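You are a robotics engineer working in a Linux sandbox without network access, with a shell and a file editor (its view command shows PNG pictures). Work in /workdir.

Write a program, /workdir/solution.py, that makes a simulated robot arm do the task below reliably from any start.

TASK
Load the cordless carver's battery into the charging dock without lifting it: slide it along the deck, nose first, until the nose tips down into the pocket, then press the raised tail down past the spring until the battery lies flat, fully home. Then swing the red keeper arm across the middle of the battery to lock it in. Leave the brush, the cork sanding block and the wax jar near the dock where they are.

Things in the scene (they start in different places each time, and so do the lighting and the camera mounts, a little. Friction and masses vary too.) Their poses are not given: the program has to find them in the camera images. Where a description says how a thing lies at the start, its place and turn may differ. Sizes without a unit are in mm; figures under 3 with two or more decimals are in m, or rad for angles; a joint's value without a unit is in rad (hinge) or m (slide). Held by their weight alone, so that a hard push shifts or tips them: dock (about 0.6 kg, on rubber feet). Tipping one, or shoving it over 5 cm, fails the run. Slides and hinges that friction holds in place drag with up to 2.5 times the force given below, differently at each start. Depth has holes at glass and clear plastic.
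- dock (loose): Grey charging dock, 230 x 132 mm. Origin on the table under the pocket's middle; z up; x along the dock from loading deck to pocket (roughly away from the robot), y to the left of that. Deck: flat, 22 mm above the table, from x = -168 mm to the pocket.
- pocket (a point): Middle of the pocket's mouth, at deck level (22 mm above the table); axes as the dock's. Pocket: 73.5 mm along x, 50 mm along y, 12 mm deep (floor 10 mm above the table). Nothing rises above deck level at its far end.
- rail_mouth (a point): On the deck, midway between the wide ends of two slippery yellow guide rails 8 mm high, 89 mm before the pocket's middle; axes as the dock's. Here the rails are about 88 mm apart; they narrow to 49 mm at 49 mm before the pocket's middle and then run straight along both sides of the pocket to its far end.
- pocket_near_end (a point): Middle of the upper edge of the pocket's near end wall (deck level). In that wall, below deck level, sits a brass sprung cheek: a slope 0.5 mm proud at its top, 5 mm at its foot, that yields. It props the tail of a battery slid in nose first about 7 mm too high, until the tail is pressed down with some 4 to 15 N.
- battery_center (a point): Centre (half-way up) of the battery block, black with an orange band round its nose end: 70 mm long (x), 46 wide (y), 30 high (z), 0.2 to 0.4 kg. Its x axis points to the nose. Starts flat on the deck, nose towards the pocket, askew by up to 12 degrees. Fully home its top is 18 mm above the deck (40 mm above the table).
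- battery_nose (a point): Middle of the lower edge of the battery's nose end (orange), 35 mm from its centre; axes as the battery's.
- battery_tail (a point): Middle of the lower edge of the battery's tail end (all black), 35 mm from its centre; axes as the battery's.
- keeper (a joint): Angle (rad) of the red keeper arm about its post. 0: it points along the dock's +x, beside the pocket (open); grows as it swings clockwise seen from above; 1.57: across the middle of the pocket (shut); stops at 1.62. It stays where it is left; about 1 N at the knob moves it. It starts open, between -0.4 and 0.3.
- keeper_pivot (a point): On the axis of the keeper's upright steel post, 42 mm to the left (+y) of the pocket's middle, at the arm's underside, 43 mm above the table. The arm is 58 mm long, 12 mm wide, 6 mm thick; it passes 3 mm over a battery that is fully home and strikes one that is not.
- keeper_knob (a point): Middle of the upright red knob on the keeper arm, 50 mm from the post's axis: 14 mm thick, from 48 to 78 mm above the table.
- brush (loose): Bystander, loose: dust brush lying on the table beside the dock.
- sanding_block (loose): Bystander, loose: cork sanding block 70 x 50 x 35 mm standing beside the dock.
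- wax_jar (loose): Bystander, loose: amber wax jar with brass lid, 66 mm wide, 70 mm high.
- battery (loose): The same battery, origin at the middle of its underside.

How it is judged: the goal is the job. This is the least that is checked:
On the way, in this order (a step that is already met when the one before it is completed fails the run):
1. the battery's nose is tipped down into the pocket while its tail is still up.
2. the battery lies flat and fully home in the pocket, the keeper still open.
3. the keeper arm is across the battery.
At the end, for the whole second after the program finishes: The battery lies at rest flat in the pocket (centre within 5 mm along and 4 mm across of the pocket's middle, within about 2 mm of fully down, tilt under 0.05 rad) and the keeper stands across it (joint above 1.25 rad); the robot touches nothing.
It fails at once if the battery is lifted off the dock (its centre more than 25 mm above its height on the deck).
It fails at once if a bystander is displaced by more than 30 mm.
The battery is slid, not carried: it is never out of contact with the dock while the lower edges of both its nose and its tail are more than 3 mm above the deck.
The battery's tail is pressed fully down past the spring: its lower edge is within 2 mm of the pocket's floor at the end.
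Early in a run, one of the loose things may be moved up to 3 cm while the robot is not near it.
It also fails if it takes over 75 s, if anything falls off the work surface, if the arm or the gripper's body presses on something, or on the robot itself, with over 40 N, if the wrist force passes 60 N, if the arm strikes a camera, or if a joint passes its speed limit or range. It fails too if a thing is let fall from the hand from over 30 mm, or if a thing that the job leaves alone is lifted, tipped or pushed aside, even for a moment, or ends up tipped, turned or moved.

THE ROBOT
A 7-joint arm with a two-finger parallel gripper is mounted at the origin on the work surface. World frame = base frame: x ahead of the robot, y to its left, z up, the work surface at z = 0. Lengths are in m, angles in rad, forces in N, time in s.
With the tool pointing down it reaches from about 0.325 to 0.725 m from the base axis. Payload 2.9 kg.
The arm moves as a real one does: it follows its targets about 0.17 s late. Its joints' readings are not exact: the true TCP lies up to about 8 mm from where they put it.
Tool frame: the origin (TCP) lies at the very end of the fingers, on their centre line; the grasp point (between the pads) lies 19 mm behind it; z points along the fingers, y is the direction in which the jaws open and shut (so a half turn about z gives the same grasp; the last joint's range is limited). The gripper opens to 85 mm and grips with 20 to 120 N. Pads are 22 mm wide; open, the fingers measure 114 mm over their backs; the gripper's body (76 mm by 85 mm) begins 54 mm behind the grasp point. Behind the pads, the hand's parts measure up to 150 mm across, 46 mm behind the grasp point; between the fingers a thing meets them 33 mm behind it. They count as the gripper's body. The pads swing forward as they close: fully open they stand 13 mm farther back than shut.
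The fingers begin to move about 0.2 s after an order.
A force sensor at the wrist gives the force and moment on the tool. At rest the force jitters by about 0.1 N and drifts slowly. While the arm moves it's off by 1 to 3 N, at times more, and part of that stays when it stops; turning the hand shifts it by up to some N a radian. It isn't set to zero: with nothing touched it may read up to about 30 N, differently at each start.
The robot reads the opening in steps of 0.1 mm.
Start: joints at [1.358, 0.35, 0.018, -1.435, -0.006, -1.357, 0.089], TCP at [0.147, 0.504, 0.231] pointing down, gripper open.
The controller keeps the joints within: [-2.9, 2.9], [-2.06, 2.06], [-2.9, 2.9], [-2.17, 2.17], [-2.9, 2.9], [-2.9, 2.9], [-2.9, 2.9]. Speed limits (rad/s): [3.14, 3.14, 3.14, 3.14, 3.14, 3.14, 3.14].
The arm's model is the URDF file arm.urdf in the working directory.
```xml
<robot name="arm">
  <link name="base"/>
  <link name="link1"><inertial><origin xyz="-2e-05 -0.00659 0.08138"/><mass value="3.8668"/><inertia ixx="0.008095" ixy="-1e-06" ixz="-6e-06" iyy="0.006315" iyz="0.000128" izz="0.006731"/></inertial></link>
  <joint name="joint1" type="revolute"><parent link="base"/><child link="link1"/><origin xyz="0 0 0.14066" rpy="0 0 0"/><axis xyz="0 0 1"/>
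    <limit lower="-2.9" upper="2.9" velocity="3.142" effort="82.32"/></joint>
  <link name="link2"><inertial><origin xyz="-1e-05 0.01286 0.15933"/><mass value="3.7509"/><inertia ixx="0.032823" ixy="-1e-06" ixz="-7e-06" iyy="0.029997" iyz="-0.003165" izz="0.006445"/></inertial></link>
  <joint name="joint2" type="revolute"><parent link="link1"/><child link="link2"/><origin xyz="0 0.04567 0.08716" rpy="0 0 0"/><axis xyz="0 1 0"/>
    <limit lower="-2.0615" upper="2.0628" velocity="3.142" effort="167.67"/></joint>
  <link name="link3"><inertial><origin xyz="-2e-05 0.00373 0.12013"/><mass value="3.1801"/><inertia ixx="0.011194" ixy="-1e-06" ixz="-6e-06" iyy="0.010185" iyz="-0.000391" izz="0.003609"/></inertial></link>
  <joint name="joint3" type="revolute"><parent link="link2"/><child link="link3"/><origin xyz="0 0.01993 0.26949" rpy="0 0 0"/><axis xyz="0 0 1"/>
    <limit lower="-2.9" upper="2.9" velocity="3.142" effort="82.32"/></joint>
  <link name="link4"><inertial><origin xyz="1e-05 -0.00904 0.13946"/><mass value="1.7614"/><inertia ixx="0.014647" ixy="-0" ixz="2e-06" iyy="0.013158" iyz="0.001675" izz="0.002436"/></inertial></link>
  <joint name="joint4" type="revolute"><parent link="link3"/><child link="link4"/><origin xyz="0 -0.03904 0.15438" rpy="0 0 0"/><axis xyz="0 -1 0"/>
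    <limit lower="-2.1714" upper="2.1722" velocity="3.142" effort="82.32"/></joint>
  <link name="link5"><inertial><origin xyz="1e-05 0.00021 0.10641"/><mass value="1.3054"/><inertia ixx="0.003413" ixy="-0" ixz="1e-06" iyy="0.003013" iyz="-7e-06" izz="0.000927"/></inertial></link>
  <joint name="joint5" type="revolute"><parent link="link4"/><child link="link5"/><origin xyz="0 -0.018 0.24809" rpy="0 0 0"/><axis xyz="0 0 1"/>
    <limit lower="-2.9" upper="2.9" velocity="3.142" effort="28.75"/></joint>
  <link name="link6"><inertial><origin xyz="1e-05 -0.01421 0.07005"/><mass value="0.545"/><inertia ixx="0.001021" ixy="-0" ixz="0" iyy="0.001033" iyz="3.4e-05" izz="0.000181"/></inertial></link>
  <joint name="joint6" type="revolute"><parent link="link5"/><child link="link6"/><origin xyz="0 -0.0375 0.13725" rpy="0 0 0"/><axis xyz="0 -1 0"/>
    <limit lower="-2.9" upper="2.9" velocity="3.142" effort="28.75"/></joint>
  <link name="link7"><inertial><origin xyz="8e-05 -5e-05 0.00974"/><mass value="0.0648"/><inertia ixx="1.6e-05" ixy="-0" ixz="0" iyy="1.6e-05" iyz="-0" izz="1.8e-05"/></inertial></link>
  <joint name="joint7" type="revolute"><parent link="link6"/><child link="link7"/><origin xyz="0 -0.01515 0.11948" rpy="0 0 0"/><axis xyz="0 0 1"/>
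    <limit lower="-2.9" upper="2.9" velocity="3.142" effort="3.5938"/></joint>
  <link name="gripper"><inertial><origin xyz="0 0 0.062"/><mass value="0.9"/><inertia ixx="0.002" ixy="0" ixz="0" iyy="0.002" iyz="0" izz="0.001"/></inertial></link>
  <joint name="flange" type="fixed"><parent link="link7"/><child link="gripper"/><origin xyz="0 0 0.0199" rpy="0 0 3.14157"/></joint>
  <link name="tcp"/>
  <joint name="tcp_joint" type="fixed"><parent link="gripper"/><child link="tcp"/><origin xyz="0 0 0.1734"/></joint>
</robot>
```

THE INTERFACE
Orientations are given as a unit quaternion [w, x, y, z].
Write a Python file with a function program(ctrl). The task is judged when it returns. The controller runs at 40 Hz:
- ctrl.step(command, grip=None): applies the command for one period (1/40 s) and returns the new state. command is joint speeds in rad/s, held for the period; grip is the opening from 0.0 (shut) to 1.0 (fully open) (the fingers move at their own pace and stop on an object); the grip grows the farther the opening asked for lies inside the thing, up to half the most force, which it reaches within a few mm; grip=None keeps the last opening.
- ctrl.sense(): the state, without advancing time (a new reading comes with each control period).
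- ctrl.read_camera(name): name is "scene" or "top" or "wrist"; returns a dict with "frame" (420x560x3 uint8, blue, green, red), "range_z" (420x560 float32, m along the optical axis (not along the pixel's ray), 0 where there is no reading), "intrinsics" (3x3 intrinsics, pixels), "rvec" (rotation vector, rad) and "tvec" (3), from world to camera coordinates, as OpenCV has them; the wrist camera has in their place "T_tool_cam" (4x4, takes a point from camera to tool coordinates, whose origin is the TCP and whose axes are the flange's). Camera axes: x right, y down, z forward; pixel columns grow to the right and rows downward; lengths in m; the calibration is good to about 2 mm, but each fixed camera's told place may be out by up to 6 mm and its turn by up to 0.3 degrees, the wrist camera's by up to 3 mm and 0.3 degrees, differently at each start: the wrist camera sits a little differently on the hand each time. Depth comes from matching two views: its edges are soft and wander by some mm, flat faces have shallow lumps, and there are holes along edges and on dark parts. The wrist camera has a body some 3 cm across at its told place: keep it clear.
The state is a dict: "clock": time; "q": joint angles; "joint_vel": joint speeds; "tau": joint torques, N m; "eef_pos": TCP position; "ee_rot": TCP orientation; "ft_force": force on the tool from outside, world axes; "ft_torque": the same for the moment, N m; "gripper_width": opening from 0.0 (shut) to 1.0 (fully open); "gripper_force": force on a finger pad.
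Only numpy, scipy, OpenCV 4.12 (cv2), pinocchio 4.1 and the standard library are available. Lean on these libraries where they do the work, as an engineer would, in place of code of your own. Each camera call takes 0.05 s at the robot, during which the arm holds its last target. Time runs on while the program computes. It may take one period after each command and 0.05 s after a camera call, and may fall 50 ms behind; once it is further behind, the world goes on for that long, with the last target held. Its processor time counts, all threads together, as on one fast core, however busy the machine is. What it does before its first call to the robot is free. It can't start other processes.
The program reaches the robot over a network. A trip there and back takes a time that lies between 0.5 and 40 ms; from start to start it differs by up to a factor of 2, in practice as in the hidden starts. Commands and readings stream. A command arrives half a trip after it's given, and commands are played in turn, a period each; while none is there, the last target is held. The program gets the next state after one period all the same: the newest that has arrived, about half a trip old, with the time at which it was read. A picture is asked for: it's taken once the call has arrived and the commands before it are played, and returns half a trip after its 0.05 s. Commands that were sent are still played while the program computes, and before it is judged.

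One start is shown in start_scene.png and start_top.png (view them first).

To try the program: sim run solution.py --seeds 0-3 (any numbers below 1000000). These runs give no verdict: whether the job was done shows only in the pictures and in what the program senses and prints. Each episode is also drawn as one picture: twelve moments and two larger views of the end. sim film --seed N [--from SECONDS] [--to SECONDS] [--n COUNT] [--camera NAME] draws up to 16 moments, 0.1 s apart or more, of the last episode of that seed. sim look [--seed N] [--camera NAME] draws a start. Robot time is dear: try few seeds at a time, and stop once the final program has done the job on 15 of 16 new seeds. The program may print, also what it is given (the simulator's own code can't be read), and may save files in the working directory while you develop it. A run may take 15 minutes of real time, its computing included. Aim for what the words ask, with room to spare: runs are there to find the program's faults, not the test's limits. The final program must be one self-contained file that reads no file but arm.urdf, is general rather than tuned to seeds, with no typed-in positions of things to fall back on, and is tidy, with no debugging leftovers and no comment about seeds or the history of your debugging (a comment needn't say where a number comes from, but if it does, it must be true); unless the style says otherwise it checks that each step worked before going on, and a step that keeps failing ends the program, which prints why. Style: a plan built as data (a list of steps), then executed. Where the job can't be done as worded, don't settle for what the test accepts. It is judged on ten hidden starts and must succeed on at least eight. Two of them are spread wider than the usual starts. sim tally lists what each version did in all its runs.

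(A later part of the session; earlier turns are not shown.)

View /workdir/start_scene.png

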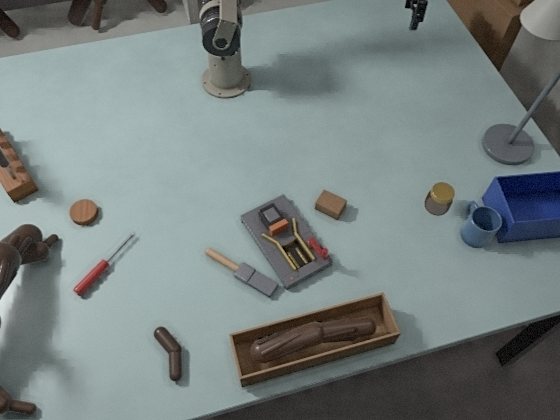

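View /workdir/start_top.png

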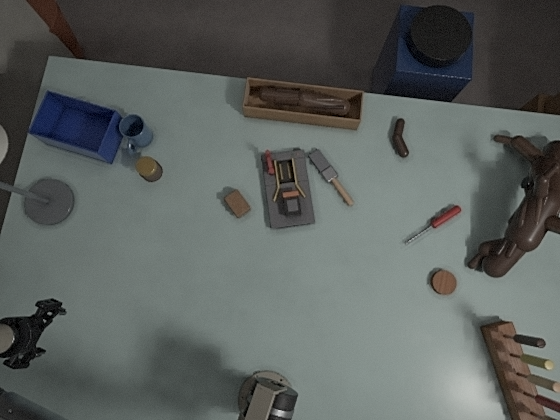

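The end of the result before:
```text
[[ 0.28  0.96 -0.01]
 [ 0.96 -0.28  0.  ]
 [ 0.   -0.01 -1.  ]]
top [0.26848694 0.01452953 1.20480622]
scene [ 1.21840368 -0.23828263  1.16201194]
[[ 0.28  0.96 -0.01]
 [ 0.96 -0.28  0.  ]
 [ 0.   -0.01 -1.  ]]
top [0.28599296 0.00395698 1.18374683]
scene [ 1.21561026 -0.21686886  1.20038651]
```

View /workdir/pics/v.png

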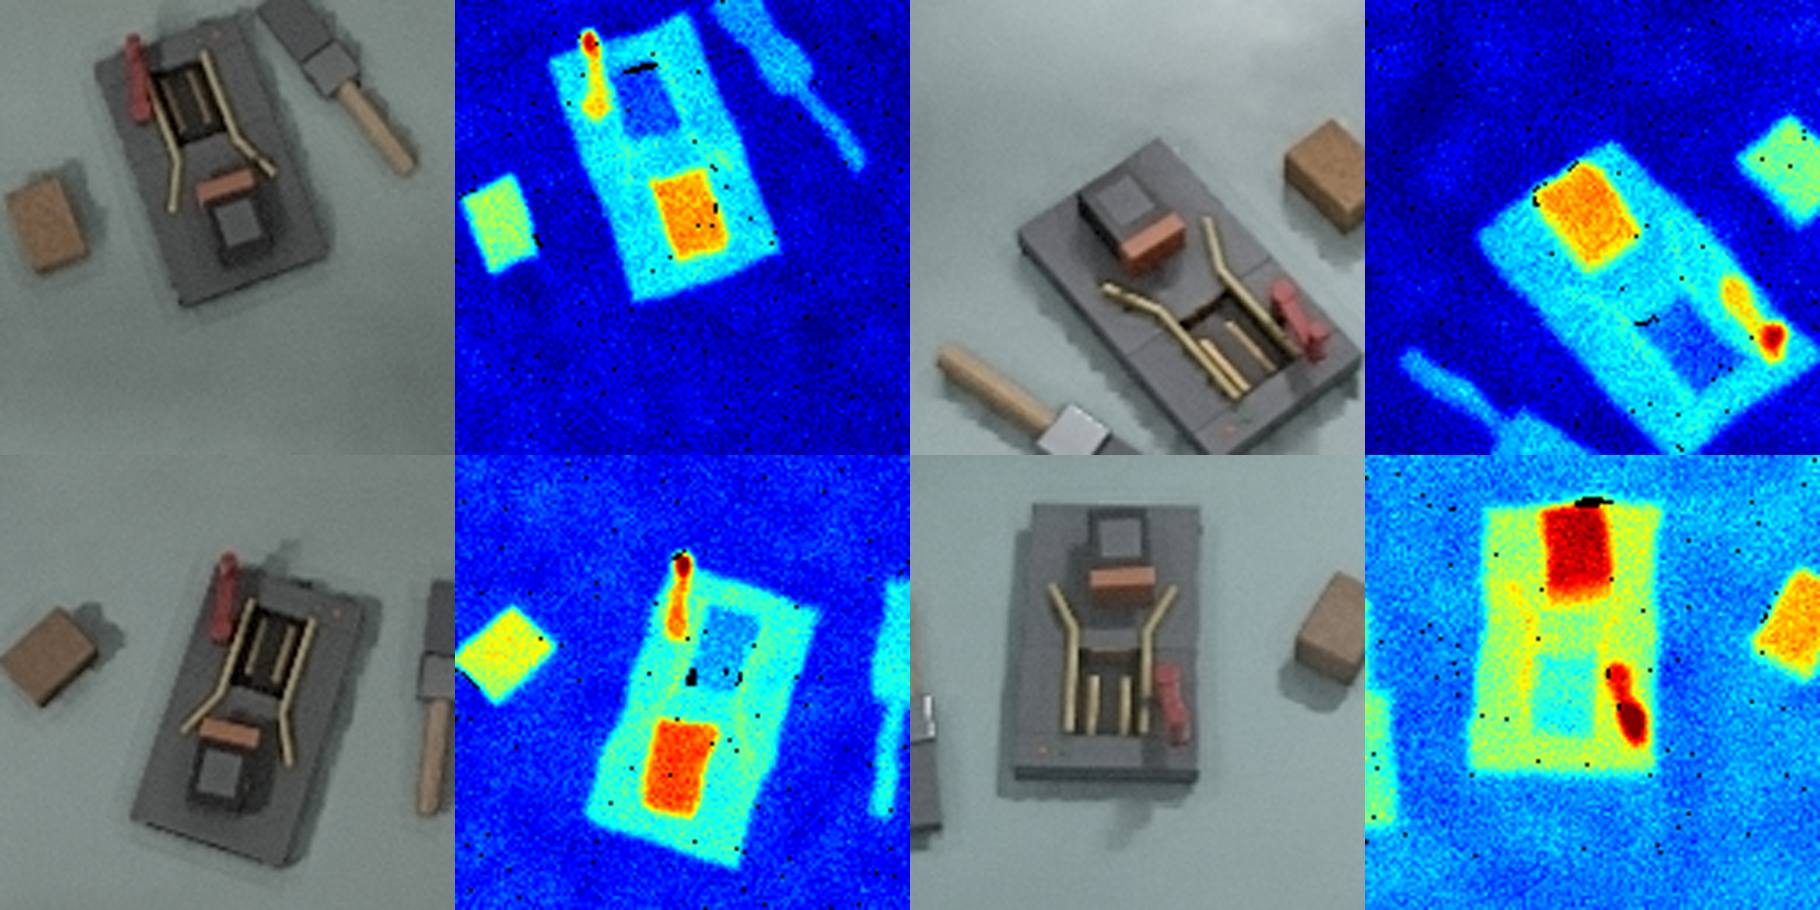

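```bash
cd /workdir; cat > core.py <<'E'
import cv2
import numpy as np
import pinocchio as pin
from scipy.spatial.transform import Rotation

DT = 1 / 40

def down(yaw):
    c, s = np.cos(yaw), np.sin(yaw)
    return np.array([[c, s, 0], [s, -c, 0], [0, 0, -1.0]])

def ease(u):
    return u**3 * (10 - 15*u + 6*u*u)

class Arm:
    def __init__(self, ctrl):
        self.model = pin.buildModelFromUrdf("arm.urdf")
        self.data = self.model.createData()
        self.tcp = self.model.getFrameId("tcp")
        self.ctrl = ctrl
        self.state = ctrl.sense()
        self.q = np.array(self.state["q"])
    def ik(self, p, yaw, q):
        q = q.copy()
        for _ in range(100):
            J = pin.computeFrameJacobian(self.model, self.data, q, self.tcp, pin.LOCAL_WORLD_ALIGNED)
            T = pin.updateFramePlacement(self.model, self.data, self.tcp)
            e = np.r_[p - T.translation, pin.log3(down(yaw) @ T.rotation.T)]
            if np.abs(e).max() < 1e-6: return q
            dq = np.linalg.solve(np.delete(J,2,1), e)
            q += np.insert(dq,2,0) * min(1, .2/np.abs(dq).max())
        raise RuntimeError("ik")
    def send(self, q, grip=None):
        self.state = self.ctrl.step((q - self.q)/DT, grip); self.q = q
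    def wait(self, t, grip=None):
        for _ in range(round(t/DT)): self.send(self.q, grip)
    def go(self, p, yaw, T):
        a, b = self.q, self.ik(p, yaw, self.q)
        n = round(T/DT)
        for i in range(1, n+1): self.send(a + (b-a)*ease(i/n))

def coarse(c):
    K=c['intrinsics'];Rm=cv2.Rodrigues(c['rvec'])[0];o=-Rm.T@c['tvec']
    v,u=np.mgrid[:420,:560];z=cv2.medianBlur(c['range_z'],5)
    P=np.stack([(u-K[0,2])/K[0,0]*z,(v-K[1,2])/K[1,1]*z,z],-1)@Rm+o
    r=np.hypot(P[...,0],P[...,1]);ok=(z>0)&(r>.25)&(r<.9)
    Q=P[ok&(abs(P[...,2])<.04)][::7];A=np.c_[Q[:,:2],np.ones(len(Q))];w=np.array([0,0,np.median(Q[:,2])])
    for t in(.012,.007,.005):
        m=abs(A@w-Q[:,2])<t;w=np.linalg.lstsq(A[m],Q[m,2],rcond=None)[0]
    h=P[...,2]-P[...,:2]@w[:2]-w[2]
    m=cv2.morphologyEx((ok&(h>.012)).astype('u1'),cv2.MORPH_OPEN,np.ones((3,3)))
    n,l=cv2.connectedComponents(m);best=None
    for i in range(1,n):
        q=P[l==i][:,:2]
        if len(q)<300: continue
        (cx,cy),(a,b),an=cv2.minAreaRect(q.astype('f4'));an=np.radians(an)
        if a<b:a,b,an=b,a,an+np.pi/2
        an=(an+np.pi/2)%np.pi-np.pi/2
        e=abs(a-.23)+abs(b-.132)
        if best is None or e<best[0]:best=(e,cx+.053*np.cos(an),cy+.053*np.sin(an),an)
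    return best
E
(cat core.py; cat <<'E'
import pickle,time
def program(ctrl):
    arm=Arm(ctrl); top=ctrl.read_camera('top'); e,x,y,a=coarse(top); print(e,x,y,a)
    W=lambda u,v,z:np.array([x+u*np.cos(a)-v*np.sin(a),y+u*np.sin(a)+v*np.cos(a),z])
    out=[]
    def snap():
        c=ctrl.read_camera('wrist');c['s']=ctrl.sense();out.append(c);print(c['s']['clock'],(c['s']['q']-arm.q).round(4),c['s']['ft_force'].round(1),c['s']['gripper_width'])
    arm.go(W(-.07,0,.14),a,2.5);arm.wait(.6);snap()
    arm.go(W(-.07,0,.10),a,1);arm.wait(.6);snap()
    arm.wait(1,.25);snap()
    arm.go(W(-.17,0,.08),a,1.2);arm.wait(.6);snap()
    arm.wait(.8,0);snap()
    pickle.dump(dict(top=top,w=out,c=(x,y,a)),open('/workdir/data/p1_%d.pkl'%(time.time()*1000),'wb'))
E
) > probe1.py; sim run probe1.py --seeds 2-3
cat > v1.py <<'E'
import pickle,glob,cv2,numpy as np
from scipy.spatial.transform import Rotation as R
for k,f in enumerate(sorted(glob.glob('data/p1_*'))):
    d=pickle.load(open(f,'rb'));cols=[]
    for c in [d['w'][i] for i in(0,2,4)]:
        K=c['intrinsics'];T=np.eye(4);T[:3,:3]=R.from_quat(c['s']['ee_rot'],scalar_first=True).as_matrix();T[:3,3]=c['s']['eef_pos'];T=T@c['T_tool_cam']
        v,u=np.mgrid[:420,:560];z=c['range_z']
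        P=np.stack([(u-K[0,2])/K[0,0]*z,(v-K[1,2])/K[1,1]*z,z],-1)@T[:3,:3].T+T[:3,3]
        h=cv2.applyColorMap(np.clip((P[...,2]+.01)/.1*255,0,255).astype('u1'),cv2.COLORMAP_JET);h[z==0]=0
        cols.append(np.vstack([c['frame'],h]))
    cv2.imwrite(f'pics/v{k}.png',np.hstack(cols))
E
python v1.py
```

View /workdir/pics/v0.png

View /workdir/pics/v1.png

```text
seed 2: stopped at 0.07 s: the program stopped with an error, or used up its computing time (0.07 s)
  peaks (forces smoothed over 0.04 s; joint_speed as a share of its limit): {'wrist_N': 0.03, 'joint_speed': 0.0}
  printed:
    Traceback (most recent call last):
      File "/workdir/probe1.py", line 69, in program
        arm.go(W(-.07,0,.14),a,2.5);arm.wait(.6);snap()
        ~~~~~~^^^^^^^^^^^^^^^^^^^^^
      File "/workdir/probe1.py", line 38, in go
        a, b = self.q, self.ik(p, yaw, self.q)
                       ~~~~~~~^^^^^^^^^^^^^^^^
      File "/workdir/probe1.py", line 32, in ik
        raise RuntimeError("ik")
    RuntimeError: ik
    0.013496170520782474 0.5562668905173385 -0.6634704870846003 -0.505215573804727
seed 3: stopped at 0.06 s: the program stopped with an error, or used up its computing time (0.06 s)
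  peaks (forces smoothed over 0.04 s; joint_speed as a share of its limit): {'wrist_N': 0.03, 'joint_speed': 0.0}
  printed:
    Traceback (most recent call last):
      File "/workdir/probe1.py", line 69, in program
        arm.go(W(-.07,0,.14),a,2.5);arm.wait(.6);snap()
        ~~~~~~^^^^^^^^^^^^^^^^^^^^^
      File "/workdir/probe1.py", line 38, in go
        a, b = self.q, self.ik(p, yaw, self.q)
                       ~~~~~~~^^^^^^^^^^^^^^^^
      File "/workdir/probe1.py", line 32, in ik
        raise RuntimeError("ik")
    RuntimeError: ik
    0.02305794161558153 0.6898115211500202 0.4854670491613124 -0.9455622026724404
2 run
```

```text
The path /workdir/pics/v0.png does not exist. Please provide a valid path.
```

```text
The path /workdir/pics/v1.png does not exist. Please provide a valid path.
```

```bash
cd /workdir; python - <<'E'
s=open('core.py').read()
s=s[:s.index("    m=cv2.morphologyEx")]+'''    cell=.004
    X,Y=np.meshgrid(np.arange(.1,.95,cell),np.arange(-.65,.65,cell),indexing='ij')
    p=(np.stack([X,Y,X*0+.022],-1)-o)@Rm.T@K.T
    H=cv2.remap(np.where(z>0,np.clip(h,-.01,.06),.01).astype('f4'),(p[...,:2]/p[...,2:]).astype('f4'),None,cv2.INTER_NEAREST)
    g=np.arange(-40,41)*cell;gx,gy=np.meshgrid(g,g,indexing='ij');res=[]
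    for a in np.radians(np.arange(-88,89,4)):
        x=gx*np.cos(a)+gy*np.sin(a)-.053;y=-gx*np.sin(a)+gy*np.cos(a)
        out=np.maximum(abs(x+.053)-.115,abs(y)-.066)
        t=np.where(out<0,.022,0);t[(abs(x)<.037)&(abs(y)<.025)]=.010
        t[(abs(x+.115)<.035)&(abs(y)<.023)]=.045
        m=(out<.014).astype('f4')
        e=cv2.matchTemplate(H,t.astype('f4'),cv2.TM_SQDIFF,mask=m)/m.sum()
        res.append(e)
    res=np.array(res);k,i,j=np.unravel_index(res.argmin(),res.shape);a=np.radians(-88+4*k)
    r2=res.min(0);r2[max(0,i-20):i+20,max(0,j-20):j+20]=1;print('second',r2.min()**.5)
    return res.min()**.5,X[i+40,j+40]+.053*np.cos(a),Y[i+40,j+40]+.053*np.sin(a),a
'''
open('core.py','w').write(s)
p=open('probe1.py').read()
open('probe1.py','w').write(s+p[p.index('import pickle'):])
E
python -c "
import core,pickle,glob,time
for f in glob.glob('data/p0*'):
    d=pickle.load(open(f,'rb'))
    for n in('top','scene'):
        t=time.process_time();print(core.coarse(d[n]),time.process_time()-t)
"
```

```text
second 0.013780927
(np.float32(0.0074943732), np.float64(0.6658037089016535), np.float64(0.03612706759626101), np.float64(0.3490658503988659)) 0.22330151499999995
second 0.01353217
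(np.float32(0.008616455), np.float64(0.6669468698847313), np.float64(0.024608779858301517), np.float64(0.2792526803190927)) 0.18330113100000012
second 0.014841912
(np.float32(0.0076423823), np.float64(0.5778037089016534), np.float64(-0.0321270675962599), np.float64(-0.3490658503988659)) 0.1876698619999999
second 0.014939948
(np.float32(0.008786035), np.float64(0.5578037089016534), np.float64(-0.028127067596259894), np.float64(-0.3490658503988659)) 0.1842280300000001
```

```bash
cd /workdir; sim run probe1.py --seeds 2-3; python v1.py; ls pics
```

View /workdir/pics/v0.png

View /workdir/pics/v1.png

```text
seed 2: ran (10.19 s, 0.19 s of it while the program computed)
  peaks (forces smoothed over 0.04 s; joint_speed as a share of its limit): {'wrist_N': 1.46, 'joint_speed': 0.33}
  printed:
    second 0.014421024
    0.007795138 0.6509468698847313 -0.08460877985830047 -0.2792526803190927
    3.4167 [ 0.0041 -0.0002 -0.0048  0.0002 -0.0054 -0.0021 -0.0014] [ -0.2  -4.8 -17.6] 0.9997072599531617
    5.0833 [ 0.0036 -0.0002 -0.0042  0.0002 -0.0052 -0.0019 -0.0014] [ -0.2  -4.5 -17.2] 0.9997072599531617
    6.15 [ 0.0031 -0.0001 -0.0041  0.0001 -0.0052 -0.002  -0.0013] [ -0.6  -4.4 -16.8] 0.25029274004683844
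    8.0167 [ 0.0033 -0.     -0.0042  0.0002 -0.0055 -0.0019 -0.0013] [ -0.6  -4.8 -17.5] 0.25029274004683844
    8.8833 [ 0.0033 -0.0001 -0.0043  0.0002 -0.0053 -0.0019 -0.0013] [ -0.5  -4.9 -17.5] 0.0
seed 3: ran (10.18 s, 0.2 s of it while the program computed)
  peaks (forces smoothed over 0.04 s; joint_speed as a share of its limit): {'wrist_N': 1.45, 'joint_speed': 0.32}
  printed:
    second 0.0139540685
    0.007636116 0.6448708946637711 -0.030302906891560833 0.06981317007977318
    3.425 [ 0.0041 -0.0001 -0.0048  0.0002 -0.0055 -0.002  -0.0014] [ 5.8 -0.5  0. ] 0.9997072599531617
    5.0917 [ 0.0034 -0.0002 -0.0042  0.0002 -0.0052 -0.0019 -0.0014] [ 5.5 -0.1  0.4] 0.9997072599531617
    6.1583 [ 0.0034 -0.0001 -0.0042  0.0002 -0.0052 -0.0019 -0.0014] [ 6.  -0.   0.2] 0.25029274004683844
    8.025 [ 0.0034 -0.     -0.0043  0.0002 -0.0056 -0.0019 -0.0015] [ 5.8 -0.2  0.4] 0.25029274004683844
    8.8833 [ 0.0034 -0.0001 -0.0043  0.0001 -0.0053 -0.0019 -0.0014] [ 5.6 -0.5 -0.1] 0.0
seed 2 drawn, picture: /workdir/pics/film_6_2.png
seed 3 drawn, picture: /workdir/pics/film_6_3.png
2 run
film_6_2.png
film_6_3.png
look_1.png
look_2.png
look_3.png
v.png
v0.png
v1.png
```

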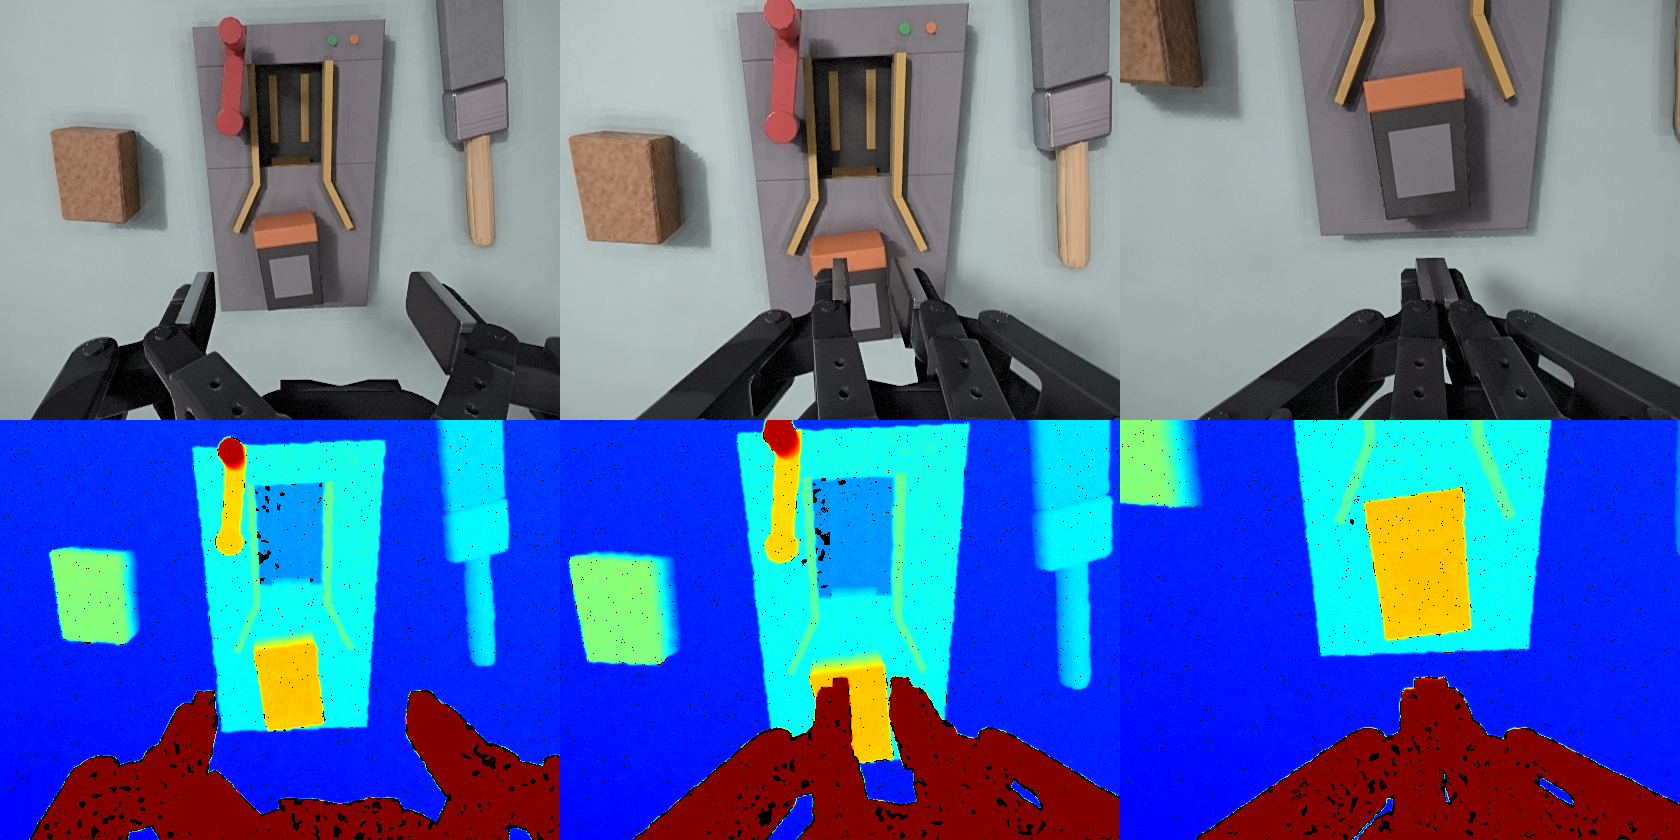

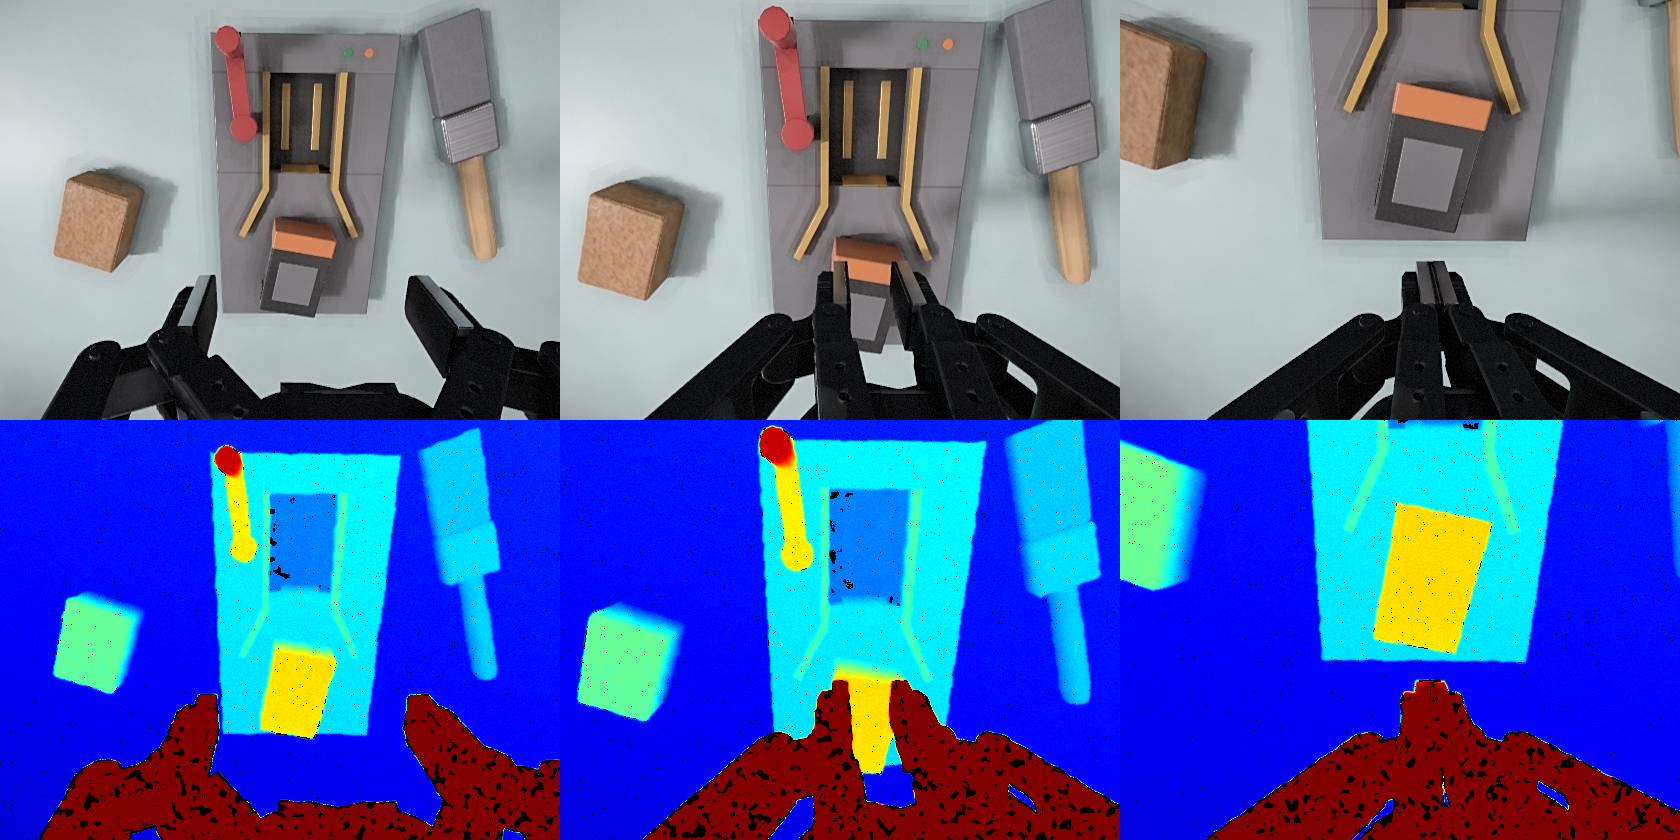

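```bash
cd /workdir; cat > solution.py <<'E'
"""Slide the battery into its dock, press it home and shut the keeper over it.

The hand points down throughout and never grips anything. The top camera finds
the dock roughly, the wrist camera measures it and checks each step, and the
wrist force ends each move that is meant to reach a stop. The job itself is the
list PLAN at the end of the file. Units: m, rad, N, s.
"""
from dataclasses import dataclass
from typing import Callable

import cv2
import numpy as np
import pinocchio as pin
from scipy.optimize import least_squares
from scipy.spatial.transform import Rotation

# Robot
PERIOD = 1 / 40
SETTLE_TIME = 0.45
JOINT_RANGE = np.array([2.9, 2.06, 2.9, 2.17, 2.9, 2.9, 2.9]) - 0.03
JOINT_SPEED = 1.5
FULL_OPENING = 0.085
PAD_HALF_WIDTH = 0.011

# Dock, in its own frame
DOCK_HALF_SIZE = np.array([0.115, 0.066])
DOCK_MIDDLE = np.array([-0.053, 0.0])
DECK_Z = 0.022
RAIL_TOP_Z = 0.030
RAIL_THROAT_X = -0.049
POCKET_HALF_LENGTH = 0.03675
POCKET_FLOOR_Z = 0.010
PIVOT = np.array([0.0, 0.042])
KNOB_ORBIT = 0.050
KNOB_RADIUS = 0.007
KNOB_TOP_Z = 0.078
KEEPER_SHUT = 1.57

# Battery
BATTERY_LENGTH, BATTERY_WIDTH, BATTERY_HEIGHT = 0.070, 0.046, 0.030

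# How the hand works; places are those of the TCP in the dock's frame
WHOLE_VIEW = (-0.070, 0.0, 0.150)
POCKET_VIEW = (-0.050, 0.0, 0.110)
CLEAR_Z = KNOB_TOP_Z + 0.020
PUSH_Z = DECK_Z + 0.013
KNOB_PUSH_Z = 0.060
PUSH_OPENING = 0.012
KNOB_OPENING = 0.030
BUMP_FORCE = 7.0
STOP_FORCE = 2.5
PRESS_FORCES = (22.0, 28.0, 33.0)


class StepFailed(Exception):
    """A step did not do its part; the message says why."""


def require(condition, complaint):
    if not condition:
        raise StepFailed(complaint)


def turn(angle):
    c, s = np.cos(angle), np.sin(angle)
    return np.array([[c, -s], [s, c]])


def heading(angle):
    return np.array([np.cos(angle), np.sin(angle)])


def ease(u):
    """Go from 0 to 1, starting and ending at rest."""
    return 0.5 - 0.5 * np.cos(np.pi * np.clip(u, 0.0, 1.0))


# ---------------------------------------------------------------- motion

class Arm:
    """Moves the downward-pointing hand. A pose is the array (x, y, z, yaw)."""

    def __init__(self, ctrl):
        self.model = pin.buildModelFromUrdf("arm.urdf")
        self.data = self.model.createData()
        self.tcp = self.model.getFrameId("tcp")
        self.ctrl = ctrl
        self.state = ctrl.sense()
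        self.target = np.array(self.state["q"])

    def pose_at(self, q):
        pin.framesForwardKinematics(self.model, self.data, np.asarray(q))
        tool = self.data.oMf[self.tcp]
        return np.r_[tool.translation, np.arctan2(tool.rotation[1, 0], tool.rotation[0, 0])]

    def joints_for(self, pose):
        """Inverse kinematics; joint 3 is left alone, which keeps the elbow up."""
        wanted = pin.rpy.rpyToMatrix(np.pi, 0.0, pose[3])
        q = self.target.copy()
        for _ in range(60):
            jacobian = pin.computeFrameJacobian(
                self.model, self.data, q, self.tcp, pin.LOCAL_WORLD_ALIGNED)
            tool = pin.updateFramePlacement(self.model, self.data, self.tcp)
            error = np.r_[pose[:3] - tool.translation, pin.log3(wanted @ tool.rotation.T)]
            if np.abs(error).max() < 1e-6:
                require(np.all(np.abs(q) < JOINT_RANGE), "a joint would leave its range")
                return q
            change = np.insert(np.linalg.solve(np.delete(jacobian, 2, axis=1), error), 2, 0.0)
            q += change * min(1.0, 0.2 / np.abs(change).max())
        raise StepFailed(f"{pose[:3].round(3)} is out of reach")

    def command(self, q, grip=None):
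        speed = (q - self.target) / PERIOD
        speed /= max(1.0, np.abs(speed).max() / JOINT_SPEED)
        self.state = self.ctrl.step(speed, grip)
        self.target = self.target + speed * PERIOD

    def settle(self):
        """Let the arm come to rest; return the force that it then reads."""
        forces = []
        for _ in range(round(SETTLE_TIME / PERIOD)):
            self.command(self.target)
            forces.append(self.state["ft_force"])
        return np.mean(forces[-5:], axis=0)

    def rest(self):
        """Settle in free air and take the joint readings as the present target."""
        self.settle()
        self.target = np.array(self.state["q"])

    def open_to(self, width):
        """Start the fingers moving, without waiting for them."""
        self.command(self.target, width / FULL_OPENING)

    def halt(self):
        """Stop short, by taking the target back to where the lagging arm is."""
        here = np.array(self.state["q"])
        for _ in range(3):
            self.command(here)

    def travel(self, pose):
        """A long move through free air, straight in joint space."""
        start, way = self.target, self.joints_for(pose) - self.target
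        count = round(max(0.8, 2 * np.abs(way).max() / JOINT_SPEED) / PERIOD)
        for i in range(1, count + 1):
            self.command(start + way * ease(i / count))

    def follow(self, path, duration, limit=None):
        """Follow path(0..1). Halt and return False if the force changes by over limit."""
        zero = self.settle() if limit else None
        count = round(duration / PERIOD)
        for i in range(1, count + 1):
            self.command(self.joints_for(path(ease(i / count))))
            if limit and np.linalg.norm(self.state["ft_force"] - zero) > limit:
                self.halt()
                return False
        return True

    def move(self, pose, speed=0.12, limit=None):
        """Follow a straight line at the given mean speed."""
        start = self.pose_at(self.target)
        way = pose - start
        way[3] = (way[3] + np.pi) % (2 * np.pi) - np.pi
        duration = max(0.4, np.linalg.norm(way[:3]) / speed, 2 * abs(way[3]) / JOINT_SPEED)
        return self.follow(lambda u: start + u * way, duration, limit)

    def rise(self, z):
        pose = self.pose_at(self.target)
        if pose[2] < z:
            self.move(np.r_[pose[:2], z, pose[3]], speed=0.08)

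    def push_to_stop(self, direction, run_in, reach, speed=0.006):
        """Creep level along direction until the force rises above the drag felt over
        the first run_in of the way, or for reach at the most."""
        start = self.pose_at(self.target)
        resistance, drag = [], np.inf
        for gone in np.arange(0.0, reach, speed * PERIOD):
            self.command(self.joints_for(start + np.r_[gone * direction, 0.0, 0.0]))
            resistance.append(-direction @ self.state["ft_force"][:2])
            if gone < run_in:
                drag = np.median(resistance[-12:])
            elif np.mean(resistance[-2:]) > drag + STOP_FORCE:
                self.halt()
                return

    def press(self, direction, force, reach, patience=6.0):
        """Advance along direction, ever more slowly, until pressing down with force."""
        zero = self.settle()
        start = self.pose_at(self.target)
        gone = 0.0
        for _ in range(round(patience / PERIOD)):
            share = (self.state["ft_force"][2] - zero[2]) / force
            if share > 1.0 or gone > reach:
                break
            gone += np.interp(share, [0.0, 0.8], [0.012, 0.002]) * PERIOD
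            self.command(self.joints_for(start + np.r_[gone * direction, 0.0]))
        self.move(start, speed=0.03)


# ---------------------------------------------------------------- perception

@dataclass
class View:
    """A picture with a point for each pixel: world x, y and height above the table."""
    hsv: np.ndarray
    points: np.ndarray      # NaN where there is no depth
    eye: np.ndarray
    table_z: float          # the table's height as the arm reckons it, under the hand


@dataclass
class Dock:
    origin: np.ndarray
    yaw: float
    table_z: float

    def local(self, xy):
        return (xy - self.origin) @ turn(self.yaw)

    def pose(self, x, y, z, yaw=0.0):
        """The hand's world pose for a pose in the dock's frame."""
        return np.r_[self.origin + turn(self.yaw) @ (x, y), self.table_z + z, self.yaw + yaw]


@dataclass
class Battery:
    """In the dock's frame; nose and tail are the middles of the ends' lower edges."""
    nose: np.ndarray
    tail: np.ndarray
    yaw: float
    tilt: float


def fit_plane(points, plane, bands):
    """Refine z = a x + b y + c on the points within each band of it in turn."""
    terms = np.c_[points[:, :2], np.ones(len(points))]
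    for band in bands:
        near = np.abs(terms @ plane - points[:, 2]) < band
        require(near.sum() > 100, "too few depth readings on a surface")
        plane = np.linalg.lstsq(terms[near], points[near, 2], rcond=None)[0]
    return plane, near


def make_view(picture, state):
    if "T_tool_cam" in picture:
        tool = Rotation.from_quat(np.roll(state["ee_rot"], -1)).as_matrix()
        axes = tool @ picture["T_tool_cam"][:3, :3]
        eye = tool @ picture["T_tool_cam"][:3, 3] + state["eef_pos"]
    else:
        axes = cv2.Rodrigues(picture["rvec"])[0].T
        eye = -axes @ picture["tvec"]
    depth = cv2.medianBlur(picture["range_z"], 3)
    depth[depth <= 0] = np.nan
    rows, columns = np.indices(depth.shape)
    pixels = np.stack([columns * depth, rows * depth, depth], axis=-1)
    points = pixels @ (axes @ np.linalg.inv(picture["intrinsics"])).T + eye

    low = points[::3, ::3].reshape(-1, 3)
    low = low[np.abs(low[:, 2]) < 0.04]
    require(len(low) > 500, "the table is not in view")
    level = np.array([0.0, 0.0, np.percentile(low[:, 2], 25)])
    table, _ = fit_plane(low, level, (0.008, 0.006, 0.004))
    points[..., 2] -= points[..., :2] @ table[:2] + table[2]
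    eye[2] -= eye[:2] @ table[:2] + table[2]
    return View(cv2.cvtColor(picture["frame"], cv2.COLOR_BGR2HSV), points, eye,
                state["eef_pos"][:2] @ table[:2] + table[2])


def largest_patch(mask, name):
    mask = cv2.morphologyEx(mask.astype(np.uint8), cv2.MORPH_OPEN, np.ones((5, 5), np.uint8))
    count, labels, stats, _ = cv2.connectedComponentsWithStats(mask)
    require(count > 1, f"the {name} is not in view")
    return labels == 1 + stats[1:, cv2.CC_STAT_AREA].argmax()


def grown(mask, pixels):
    return cv2.dilate(mask.astype(np.uint8), np.ones((2 * pixels + 1,) * 2, np.uint8)) > 0


def red(view):
    hue, saturation = view.hsv[..., 0], view.hsv[..., 1]
    return ((hue < 5) | (hue > 168)) & (saturation > 80)


def outside_dock(from_middle):
    """How far points lie outside the dock's outline (negative: inside)."""
    return (np.abs(from_middle) - DOCK_HALF_SIZE).max(axis=-1)


def match_dock(view, around, span, yaws, cell=0.004):
    """Search for a dock-sized slab at deck height with bare table round it."""
    margin = round(0.16 / cell)
    half = round(span / cell) + margin
    points = view.points[np.isfinite(view.points[..., 2])]
    heights = points[:, 2]
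    votes = 1.0 * (np.abs(heights - DECK_Z) < 0.009) - (np.abs(heights) < 0.007)
    size = 2 * half + 1
    cells = np.rint((points[:, :2] - around) / cell).astype(int) + half
    on_map = np.all((cells >= 0) & (cells < size), axis=1)
    index = cells[on_map] @ (size, 1)
    counts = np.maximum(np.bincount(index, minlength=size**2), 1)
    chart = (np.bincount(index, votes[on_map], size**2) / counts).reshape(size, size)

    grid = (np.moveaxis(np.indices((2 * margin + 1,) * 2), 0, -1) - margin) * cell
    matches = []
    for yaw in yaws:
        outside = outside_dock(grid @ turn(yaw))
        shape = np.select([outside < 0, outside < 0.014], [1, -1]).astype(np.float32)
        scores = cv2.matchTemplate(chart.astype(np.float32), shape, cv2.TM_CCORR)
        _, score, _, (j, i) = cv2.minMaxLoc(scores)
        matches.append((score / np.abs(shape).sum(), i, j, yaw))
    score, i, j, yaw = max(matches)
    require(score > 0.25, "nothing in view has the dock's shape")
    middle = around + (np.array([i, j]) + margin - half) * cell
    return Dock(middle - turn(yaw) @ DOCK_MIDDLE, yaw, view.table_z)


def measure_dock(view, last):
    """Fit the dock's outline to the edges of the deck, seen from above it."""
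    rough = match_dock(view, last.pose(*DOCK_MIDDLE, 0.0)[:2], 0.06,
                       last.yaw + np.linspace(-0.3, 0.3, 13))
    heights = view.points[..., 2]
    brink = view.points[(heights > DECK_Z / 2) & (heights < RAIL_TOP_Z)
                        & grown(heights <= DECK_Z / 2, 1) & ~grown(heights > RAIL_TOP_Z, 4)]
    rays = brink - view.eye
    edge = view.eye[:2] + rays[:, :2] * (DECK_Z - view.eye[2]) / rays[:, 2:]

    def misfit(guess):
        return outside_dock((edge - guess[:2]) @ turn(guess[2]) - DOCK_MIDDLE)

    start = np.r_[rough.origin, rough.yaw]
    edge = edge[np.abs(misfit(start)) < 0.008]
    require(len(edge) > 200, "too little of the dock's outline is in view")
    fit = least_squares(misfit, start, loss="cauchy", f_scale=0.001)
    require(np.median(np.abs(fit.fun)) < 0.003, "the outline in view is not the dock's")
    return Dock(fit.x[:2], fit.x[2], view.table_z)


def measure_battery(view, dock):
    """Find the battery by its top face: the largest thing standing above the rails."""
    points = np.dstack([dock.local(view.points[..., :2]), view.points[..., 2]])
    heights = points[..., 2]
    keeper = red(view) & (points[..., 0] > PIVOT[0] - 0.012)
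    keeper = largest_patch(keeper, "keeper") if keeper.sum() > 300 else keeper
    raised = ((heights > RAIL_TOP_Z + 0.004) & (heights < KNOB_TOP_Z - 0.008)
              & (outside_dock(points[..., :2] - DOCK_MIDDLE) < 0.03) & ~grown(keeper, 2))
    top = points[largest_patch(raised, "battery")]
    level = np.array([0.0, 0.0, np.median(top[:, 2])])
    plane, on_top = fit_plane(top, level, (0.008, 0.004, 0.002, 0.002))
    top = top[on_top, :2]

    _, _, degrees = cv2.minAreaRect(top.astype(np.float32))
    yaw = np.radians((degrees + 45) % 90 - 45)
    low, high = np.percentile(top @ turn(yaw), [1, 99], axis=0)
    require(np.abs(high - low - (BATTERY_LENGTH, BATTERY_WIDTH)).max() < 0.012,
            "nothing on the dock has the battery's size")
    middle = turn(yaw) @ (low + high) / 2
    up = np.r_[-plane[:2], 1.0]
    up /= np.linalg.norm(up)
    along = np.r_[heading(yaw), plane[:2] @ heading(yaw)]
    along *= BATTERY_LENGTH / 2 / np.linalg.norm(along)
    underside = np.r_[middle, plane @ np.r_[middle, 1.0]] - BATTERY_HEIGHT * up
    return Battery(underside + along, underside - along, yaw, np.arccos(up[2]))


def measure_keeper(view, dock):
    """The keeper's angle, from where the top of its knob is."""
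    from_pivot = dock.local(view.points[..., :2]) - PIVOT
    knob = (red(view) & (np.abs(view.points[..., 2] - KNOB_TOP_Z) < 0.006)
            & (np.abs(np.linalg.norm(from_pivot, axis=-1) - KNOB_ORBIT) < 2 * KNOB_RADIUS))
    x, y = from_pivot[largest_patch(knob, "keeper's knob")].mean(axis=0)
    return np.arctan2(-y, x)


class Job:
    """The arm, the latest wrist view and where that view put the dock."""

    def __init__(self, ctrl):
        self.arm = Arm(ctrl)
        self.view = None
        self.dock = None

    def photograph(self, camera):
        self.arm.rest()
        return make_view(self.arm.ctrl.read_camera(camera), self.arm.state)

    def look(self):
        self.view = self.photograph("wrist")
        self.dock = measure_dock(self.view, self.dock)

    def get_clear(self):
        if self.view is not None:
            self.arm.rise(self.view.table_z + CLEAR_Z)

    def look_from(self, place):
        self.get_clear()
        self.arm.move(self.dock.pose(*place))
        self.look()

    def battery(self):
        return measure_battery(self.view, self.dock)

    def keeper(self):
        return measure_keeper(self.view, self.dock)


# ---------------------------------------------------------------- actions

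def go_to_dock(job, attempt):
    """Find the dock with a fixed camera and bring the wrist camera over it."""
    view = job.photograph(("top", "scene")[attempt % 2])
    job.dock = match_dock(view, np.array([0.5, 0.0]), 0.4, np.linspace(-1.4, 1.4, 41))
    job.dock.table_z = 0.0
    job.arm.travel(job.dock.pose(*WHOLE_VIEW))


def behind(tail, yaw, gap, z):
    """The place of the fingers when they stand square to the battery's tail, gap from it."""
    return (*(tail[:2] - (PAD_HALF_WIDTH + gap) * heading(yaw)), z, yaw)


def get_behind_battery(job, gap):
    """Lower the fingers behind the tail, once a look from just above confirms the spot."""
    job.arm.open_to(PUSH_OPENING)
    battery = job.battery()
    for _ in range(3):
        job.look_from(behind(battery.tail, battery.yaw, gap, CLEAR_Z - 0.015))
        battery = job.battery()
        spot = job.dock.pose(*behind(battery.tail, battery.yaw, gap, PUSH_Z))
        if np.linalg.norm(spot[:2] - job.arm.state["eef_pos"][:2]) < gap / 2:
            require(job.arm.move(spot, speed=0.04, limit=BUMP_FORCE),
                    "the fingers met something on the way down behind the battery")
            return battery
    raise StepFailed("the battery does not stay in one place")


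def slide_battery(job, attempt):
    """Push the tail, steering it onto the dock's axis, until the nose meets the far wall."""
    if attempt:
        job.arm.open_to(FULL_OPENING)
        job.look_from(WHOLE_VIEW)
    gap = 0.010
    battery = get_behind_battery(job, gap)
    arm, dock = job.arm, job.dock
    first_x, first_y, _ = battery.tail
    creep_x = max(-POCKET_HALF_LENGTH - 0.010, first_x - 0.003)
    steering = max(RAIL_THROAT_X - battery.nose[0], 0.020)

    def path(u):
        x = first_x - gap + u * (creep_x - first_x + gap)
        askew = 1.0 - ease((x - first_x) / steering)
        tail = np.array([max(x, first_x), first_y * askew])
        return dock.pose(*behind(tail, battery.yaw * askew, tail[0] - x, PUSH_Z))

    ahead = heading(dock.yaw)
    slid = arm.follow(path, 0.5 + (creep_x - first_x + gap) / 0.025, BUMP_FORCE)
    if slid:
        home_x = POCKET_HALF_LENGTH - BATTERY_LENGTH
        arm.push_to_stop(ahead, run_in=0.005, reach=home_x - creep_x + 0.008)
    arm.move(arm.pose_at(arm.target) - np.r_[0.006 * ahead, 0.0, 0.0])
    require(slid, "the battery jammed on its way to the pocket")


def press_tail(job, attempt):
    """Press on the tail with shut fingers, following its top back as it swings down."""
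    job.arm.open_to(0.0)
    battery = job.battery()
    x, y, z = battery.tail + (PAD_HALF_WIDTH + 0.008, 0.0, BATTERY_HEIGHT + 0.008)
    job.arm.move(job.dock.pose(x, y, CLEAR_Z))
    require(job.arm.move(job.dock.pose(x, y, z), speed=0.04, limit=BUMP_FORCE),
            "the fingers met something on the way down to the battery")
    job.arm.press(np.r_[-0.2 * heading(job.dock.yaw), -1.0], PRESS_FORCES[attempt],
                  reach=z - POCKET_FLOOR_Z - BATTERY_HEIGHT + 0.012)


def swing_keeper(job, attempt):
    """Straddle the knob loosely and lead it round its arc, the hand turning with it."""
    if attempt:
        job.look_from(POCKET_VIEW)
    arm, dock = job.arm, job.dock
    first = job.keeper()
    slack = KNOB_OPENING / 2 - KNOB_RADIUS

    def at_knob(angle, lead=0.0, z=KNOB_PUSH_Z):
        return dock.pose(*(PIVOT + turn(-angle) @ (KNOB_ORBIT, -lead)), z, -angle)

    arm.open_to(KNOB_OPENING)
    arm.move(at_knob(first, z=CLEAR_Z))
    require(arm.move(at_knob(first), speed=0.03, limit=BUMP_FORCE),
            "the fingers met something on the way down round the knob")
    sweep = KEEPER_SHUT - first
    swung = arm.follow(lambda u: at_knob(first + u * sweep, slack * min(1.0, 5 * u)),
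                       1.0 + 2.0 * abs(sweep), BUMP_FORCE)
    arm.settle()
    here = arm.pose_at(arm.target)
    arm.move(here + np.r_[turn(here[3]) @ (0.0, slack), 0.0, 0.0])


# ---------------------------------------------------------------- checks

def ready_to_load(job):
    job.look()
    job.look_from(WHOLE_VIEW)
    job.battery()
    require(job.keeper() < 0.5, "the keeper is not open")


def nose_in_pocket(job):
    job.look_from(POCKET_VIEW)
    battery = job.battery()
    require(battery.nose[2] < POCKET_FLOOR_Z + 0.004, "the nose is not down in the pocket")
    require(battery.tail[0] > -POCKET_HALF_LENGTH - 0.002 and battery.tail[2] < DECK_Z,
            "the tail is still over the deck")


def battery_home(job):
    job.look_from(POCKET_VIEW)
    battery = job.battery()
    proud = max(battery.nose[2], battery.tail[2]) - POCKET_FLOOR_Z
    require(proud < 0.0018 and battery.tilt < 0.035,
            f"the battery stands {1000 * proud:.1f} mm proud, tilted by {battery.tilt:.3f} rad")


def keeper_shut(job):
    job.look_from(POCKET_VIEW)
    angle = job.keeper()
    require(angle > KEEPER_SHUT - 0.12, f"the keeper stands at only {angle:.2f} rad")


# ---------------------------------------------------------------- plan

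@dataclass(frozen=True)
class Step:
    name: str
    action: Callable
    check: Callable
    tries: int = 3


PLAN = [
    Step("find the dock and the battery", go_to_dock, ready_to_load),
    Step("slide the battery into the pocket", slide_battery, nose_in_pocket),
    Step("press the tail home", press_tail, battery_home, tries=len(PRESS_FORCES)),
    Step("swing the keeper across", swing_keeper, keeper_shut),
]


def carry_out(step, job):
    for attempt in range(step.tries):
        try:
            step.action(job, attempt)
            step.check(job)
            return True
        except StepFailed as reason:
            print(f"{step.name}: try {attempt + 1} failed: {reason}")
            job.get_clear()
    return False


def program(ctrl):
    job = Job(ctrl)
    for step in PLAN:
        if not carry_out(step, job):
            print(f"Stopped: could not {step.name}.")
            return
    print("The battery is home and the keeper is shut.")
E
cat > off.py <<'E'
import pickle,glob,time,numpy as np,solution as S
np.set_printoptions(precision=4,suppress=True)
for f in sorted(glob.glob('data/p0*')):
    d=pickle.load(open(f,'rb'))
    for n in('top','scene'):
        t=time.process_time();print(S.match_dock(S.make_view(d[n],d['s']),np.array([.5,0]),.4,np.linspace(-1.4,1.4,41)),time.process_time()-t)
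for f in sorted(glob.glob('data/p1*')):
    d=pickle.load(open(f,'rb'))
    k=S.match_dock(S.make_view(d['top'],d['w'][0]['s']),np.array([.5,0]),.4,np.linspace(-1.4,1.4,41));print(k)
    for c in d['w']:
        t=time.process_time();v=S.make_view(c,c['s']);k=S.measure_dock(v,k);print(k,time.process_time()-t)
        for fn in(S.measure_battery,S.measure_keeper):
            try:print('    ',fn(v,k))
            except S.StepFailed as e:print('    ',e)
    h=S.make_view(d['w'][0],d['w'][0]['s']).hsv;print(h[90,236],h[38,230],h[240,292],h[224,292])
E
python off.py
```

```text
Dock(origin=array([0.6658, 0.0342]), yaw=np.float64(0.34999999999999987), table_z=np.float64(-0.0017470985830607749)) 0.104811502
Dock(origin=array([0.6618, 0.0302]), yaw=np.float64(0.34999999999999987), table_z=np.float64(-0.003551045498493465)) 0.07540345800000003
Dock(origin=array([ 0.5738, -0.0302]), yaw=np.float64(-0.3500000000000001), table_z=np.float64(0.002861236921839789)) 0.07863213899999999
Dock(origin=array([ 0.5658, -0.0302]), yaw=np.float64(-0.3500000000000001), table_z=np.float64(0.014640178659264997)) 0.07473093899999994
Dock(origin=array([ 0.6409, -0.0323]), yaw=np.float64(0.06999999999999984), table_z=np.float64(0.0026404158036577963))
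Dock(origin=array([ 0.6416, -0.0293]), yaw=np.float64(0.1092080642937319), table_z=np.float64(0.006277196837389495)) 0.045467718000000046
     Battery(nose=array([-0.075 ,  0.0074,  0.0222]), tail=array([-0.1447,  0.0003,  0.0223]), yaw=np.float64(0.10088095821112186), tilt=np.float64(0.002176326308655945))
     0.16036372718817904
Dock(origin=array([ 0.6416, -0.0291]), yaw=np.float64(0.10807133992714539), table_z=np.float64(0.006132459571665099)) 0.05128817000000008
     Battery(nose=array([-0.0754,  0.0071,  0.0221]), tail=array([-0.145 ,  0.0003,  0.0224]), yaw=np.float64(0.09635379241744732), tilt=np.float64(0.004017243754566449))
     0.15996206926788434
Dock(origin=array([ 0.6413, -0.0291]), yaw=np.float64(0.11121566457359423), table_z=np.float64(0.006140554952938962)) 0.041072706000000014
     Battery(nose=array([-0.0749,  0.0077,  0.0222]), tail=array([-0.1445,  0.0005,  0.0226]), yaw=np.float64(0.10228751506322563), tilt=np.float64(0.012799459185390926))
     0.161122321878258
Dock(origin=array([ 0.6422, -0.0286]), yaw=np.float64(0.11192629928045873), table_z=np.float64(0.005295549979013475)) 0.043665985999999934
     Battery(nose=array([-0.0764,  0.0075,  0.0222]), tail=array([-0.1461,  0.0007,  0.0224]), yaw=np.float64(0.09704729621006077), tilt=np.float64(0.001895868363001297))
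     the keeper's knob is not in view
Dock(origin=array([ 0.6421, -0.0287]), yaw=np.float64(0.11056322452167913), table_z=np.float64(0.005318467459076035)) 0.04022666499999983
     Battery(nose=array([-0.0763,  0.0075,  0.0222]), tail=array([-0.146 ,  0.0007,  0.0223]), yaw=np.float64(0.09657370294446062), tilt=np.float64(0.0017233730955345996))
     the keeper's knob is not in view
[  0 146 169] [  0 141 170] [  9 138 196] [  9 159 156]
Dock(origin=array([ 0.6469, -0.0826]), yaw=np.float64(-0.28), table_z=np.float64(0.00422463105818685))
Dock(origin=array([ 0.6406, -0.0901]), yaw=np.float64(-0.28697651722405626), table_z=np.float64(0.0034256999076834422)) 0.042071156
     Battery(nose=array([-0.0776, -0.0032,  0.0224]), tail=array([-0.1465,  0.0089,  0.0226]), yaw=np.float64(-0.17243342215406898), tilt=np.float64(0.003706146453408499))
     -0.118427077666001
Dock(origin=array([ 0.6405, -0.0898]), yaw=np.float64(-0.28736461398645485), table_z=np.float64(0.0035005515855078247)) 0.039849268000000215
     Battery(nose=array([-0.0776, -0.0031,  0.0224]), tail=array([-0.1465,  0.0093,  0.0226]), yaw=np.float64(-0.17737318650200246), tilt=np.float64(0.0019662575970145705))
     -0.11999976145822316
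Dock(origin=array([ 0.6406, -0.0898]), yaw=np.float64(-0.28750549228141503), table_z=np.float64(0.0034477955580976285)) 0.041888656999999885
     nothing on the dock has the battery's size
     -0.12138002141313886
Dock(origin=array([ 0.6408, -0.0892]), yaw=np.float64(-0.2875061841340623), table_z=np.float64(0.002764150976396218)) 0.03961131500000015
     Battery(nose=array([-0.0777, -0.0034,  0.0225]), tail=array([-0.1466,  0.0091,  0.0226]), yaw=np.float64(-0.17970331929776728), tilt=np.float64(0.0014712192029014254))
     the keeper's knob is not in view
Dock(origin=array([ 0.6408, -0.0892]), yaw=np.float64(-0.28638461846336444), table_z=np.float64(0.002772756178948906)) 0.04010262500000028
     Battery(nose=array([-0.0776, -0.0032,  0.0226]), tail=array([-0.1465,  0.0091,  0.0226]), yaw=np.float64(-0.17653242654586446), tilt=np.float64(0.0012337783456982299))
     the keeper's knob is not in view
[  0 139 183] [  0 152 175] [ 10 149 215] [  9 150  95]
```

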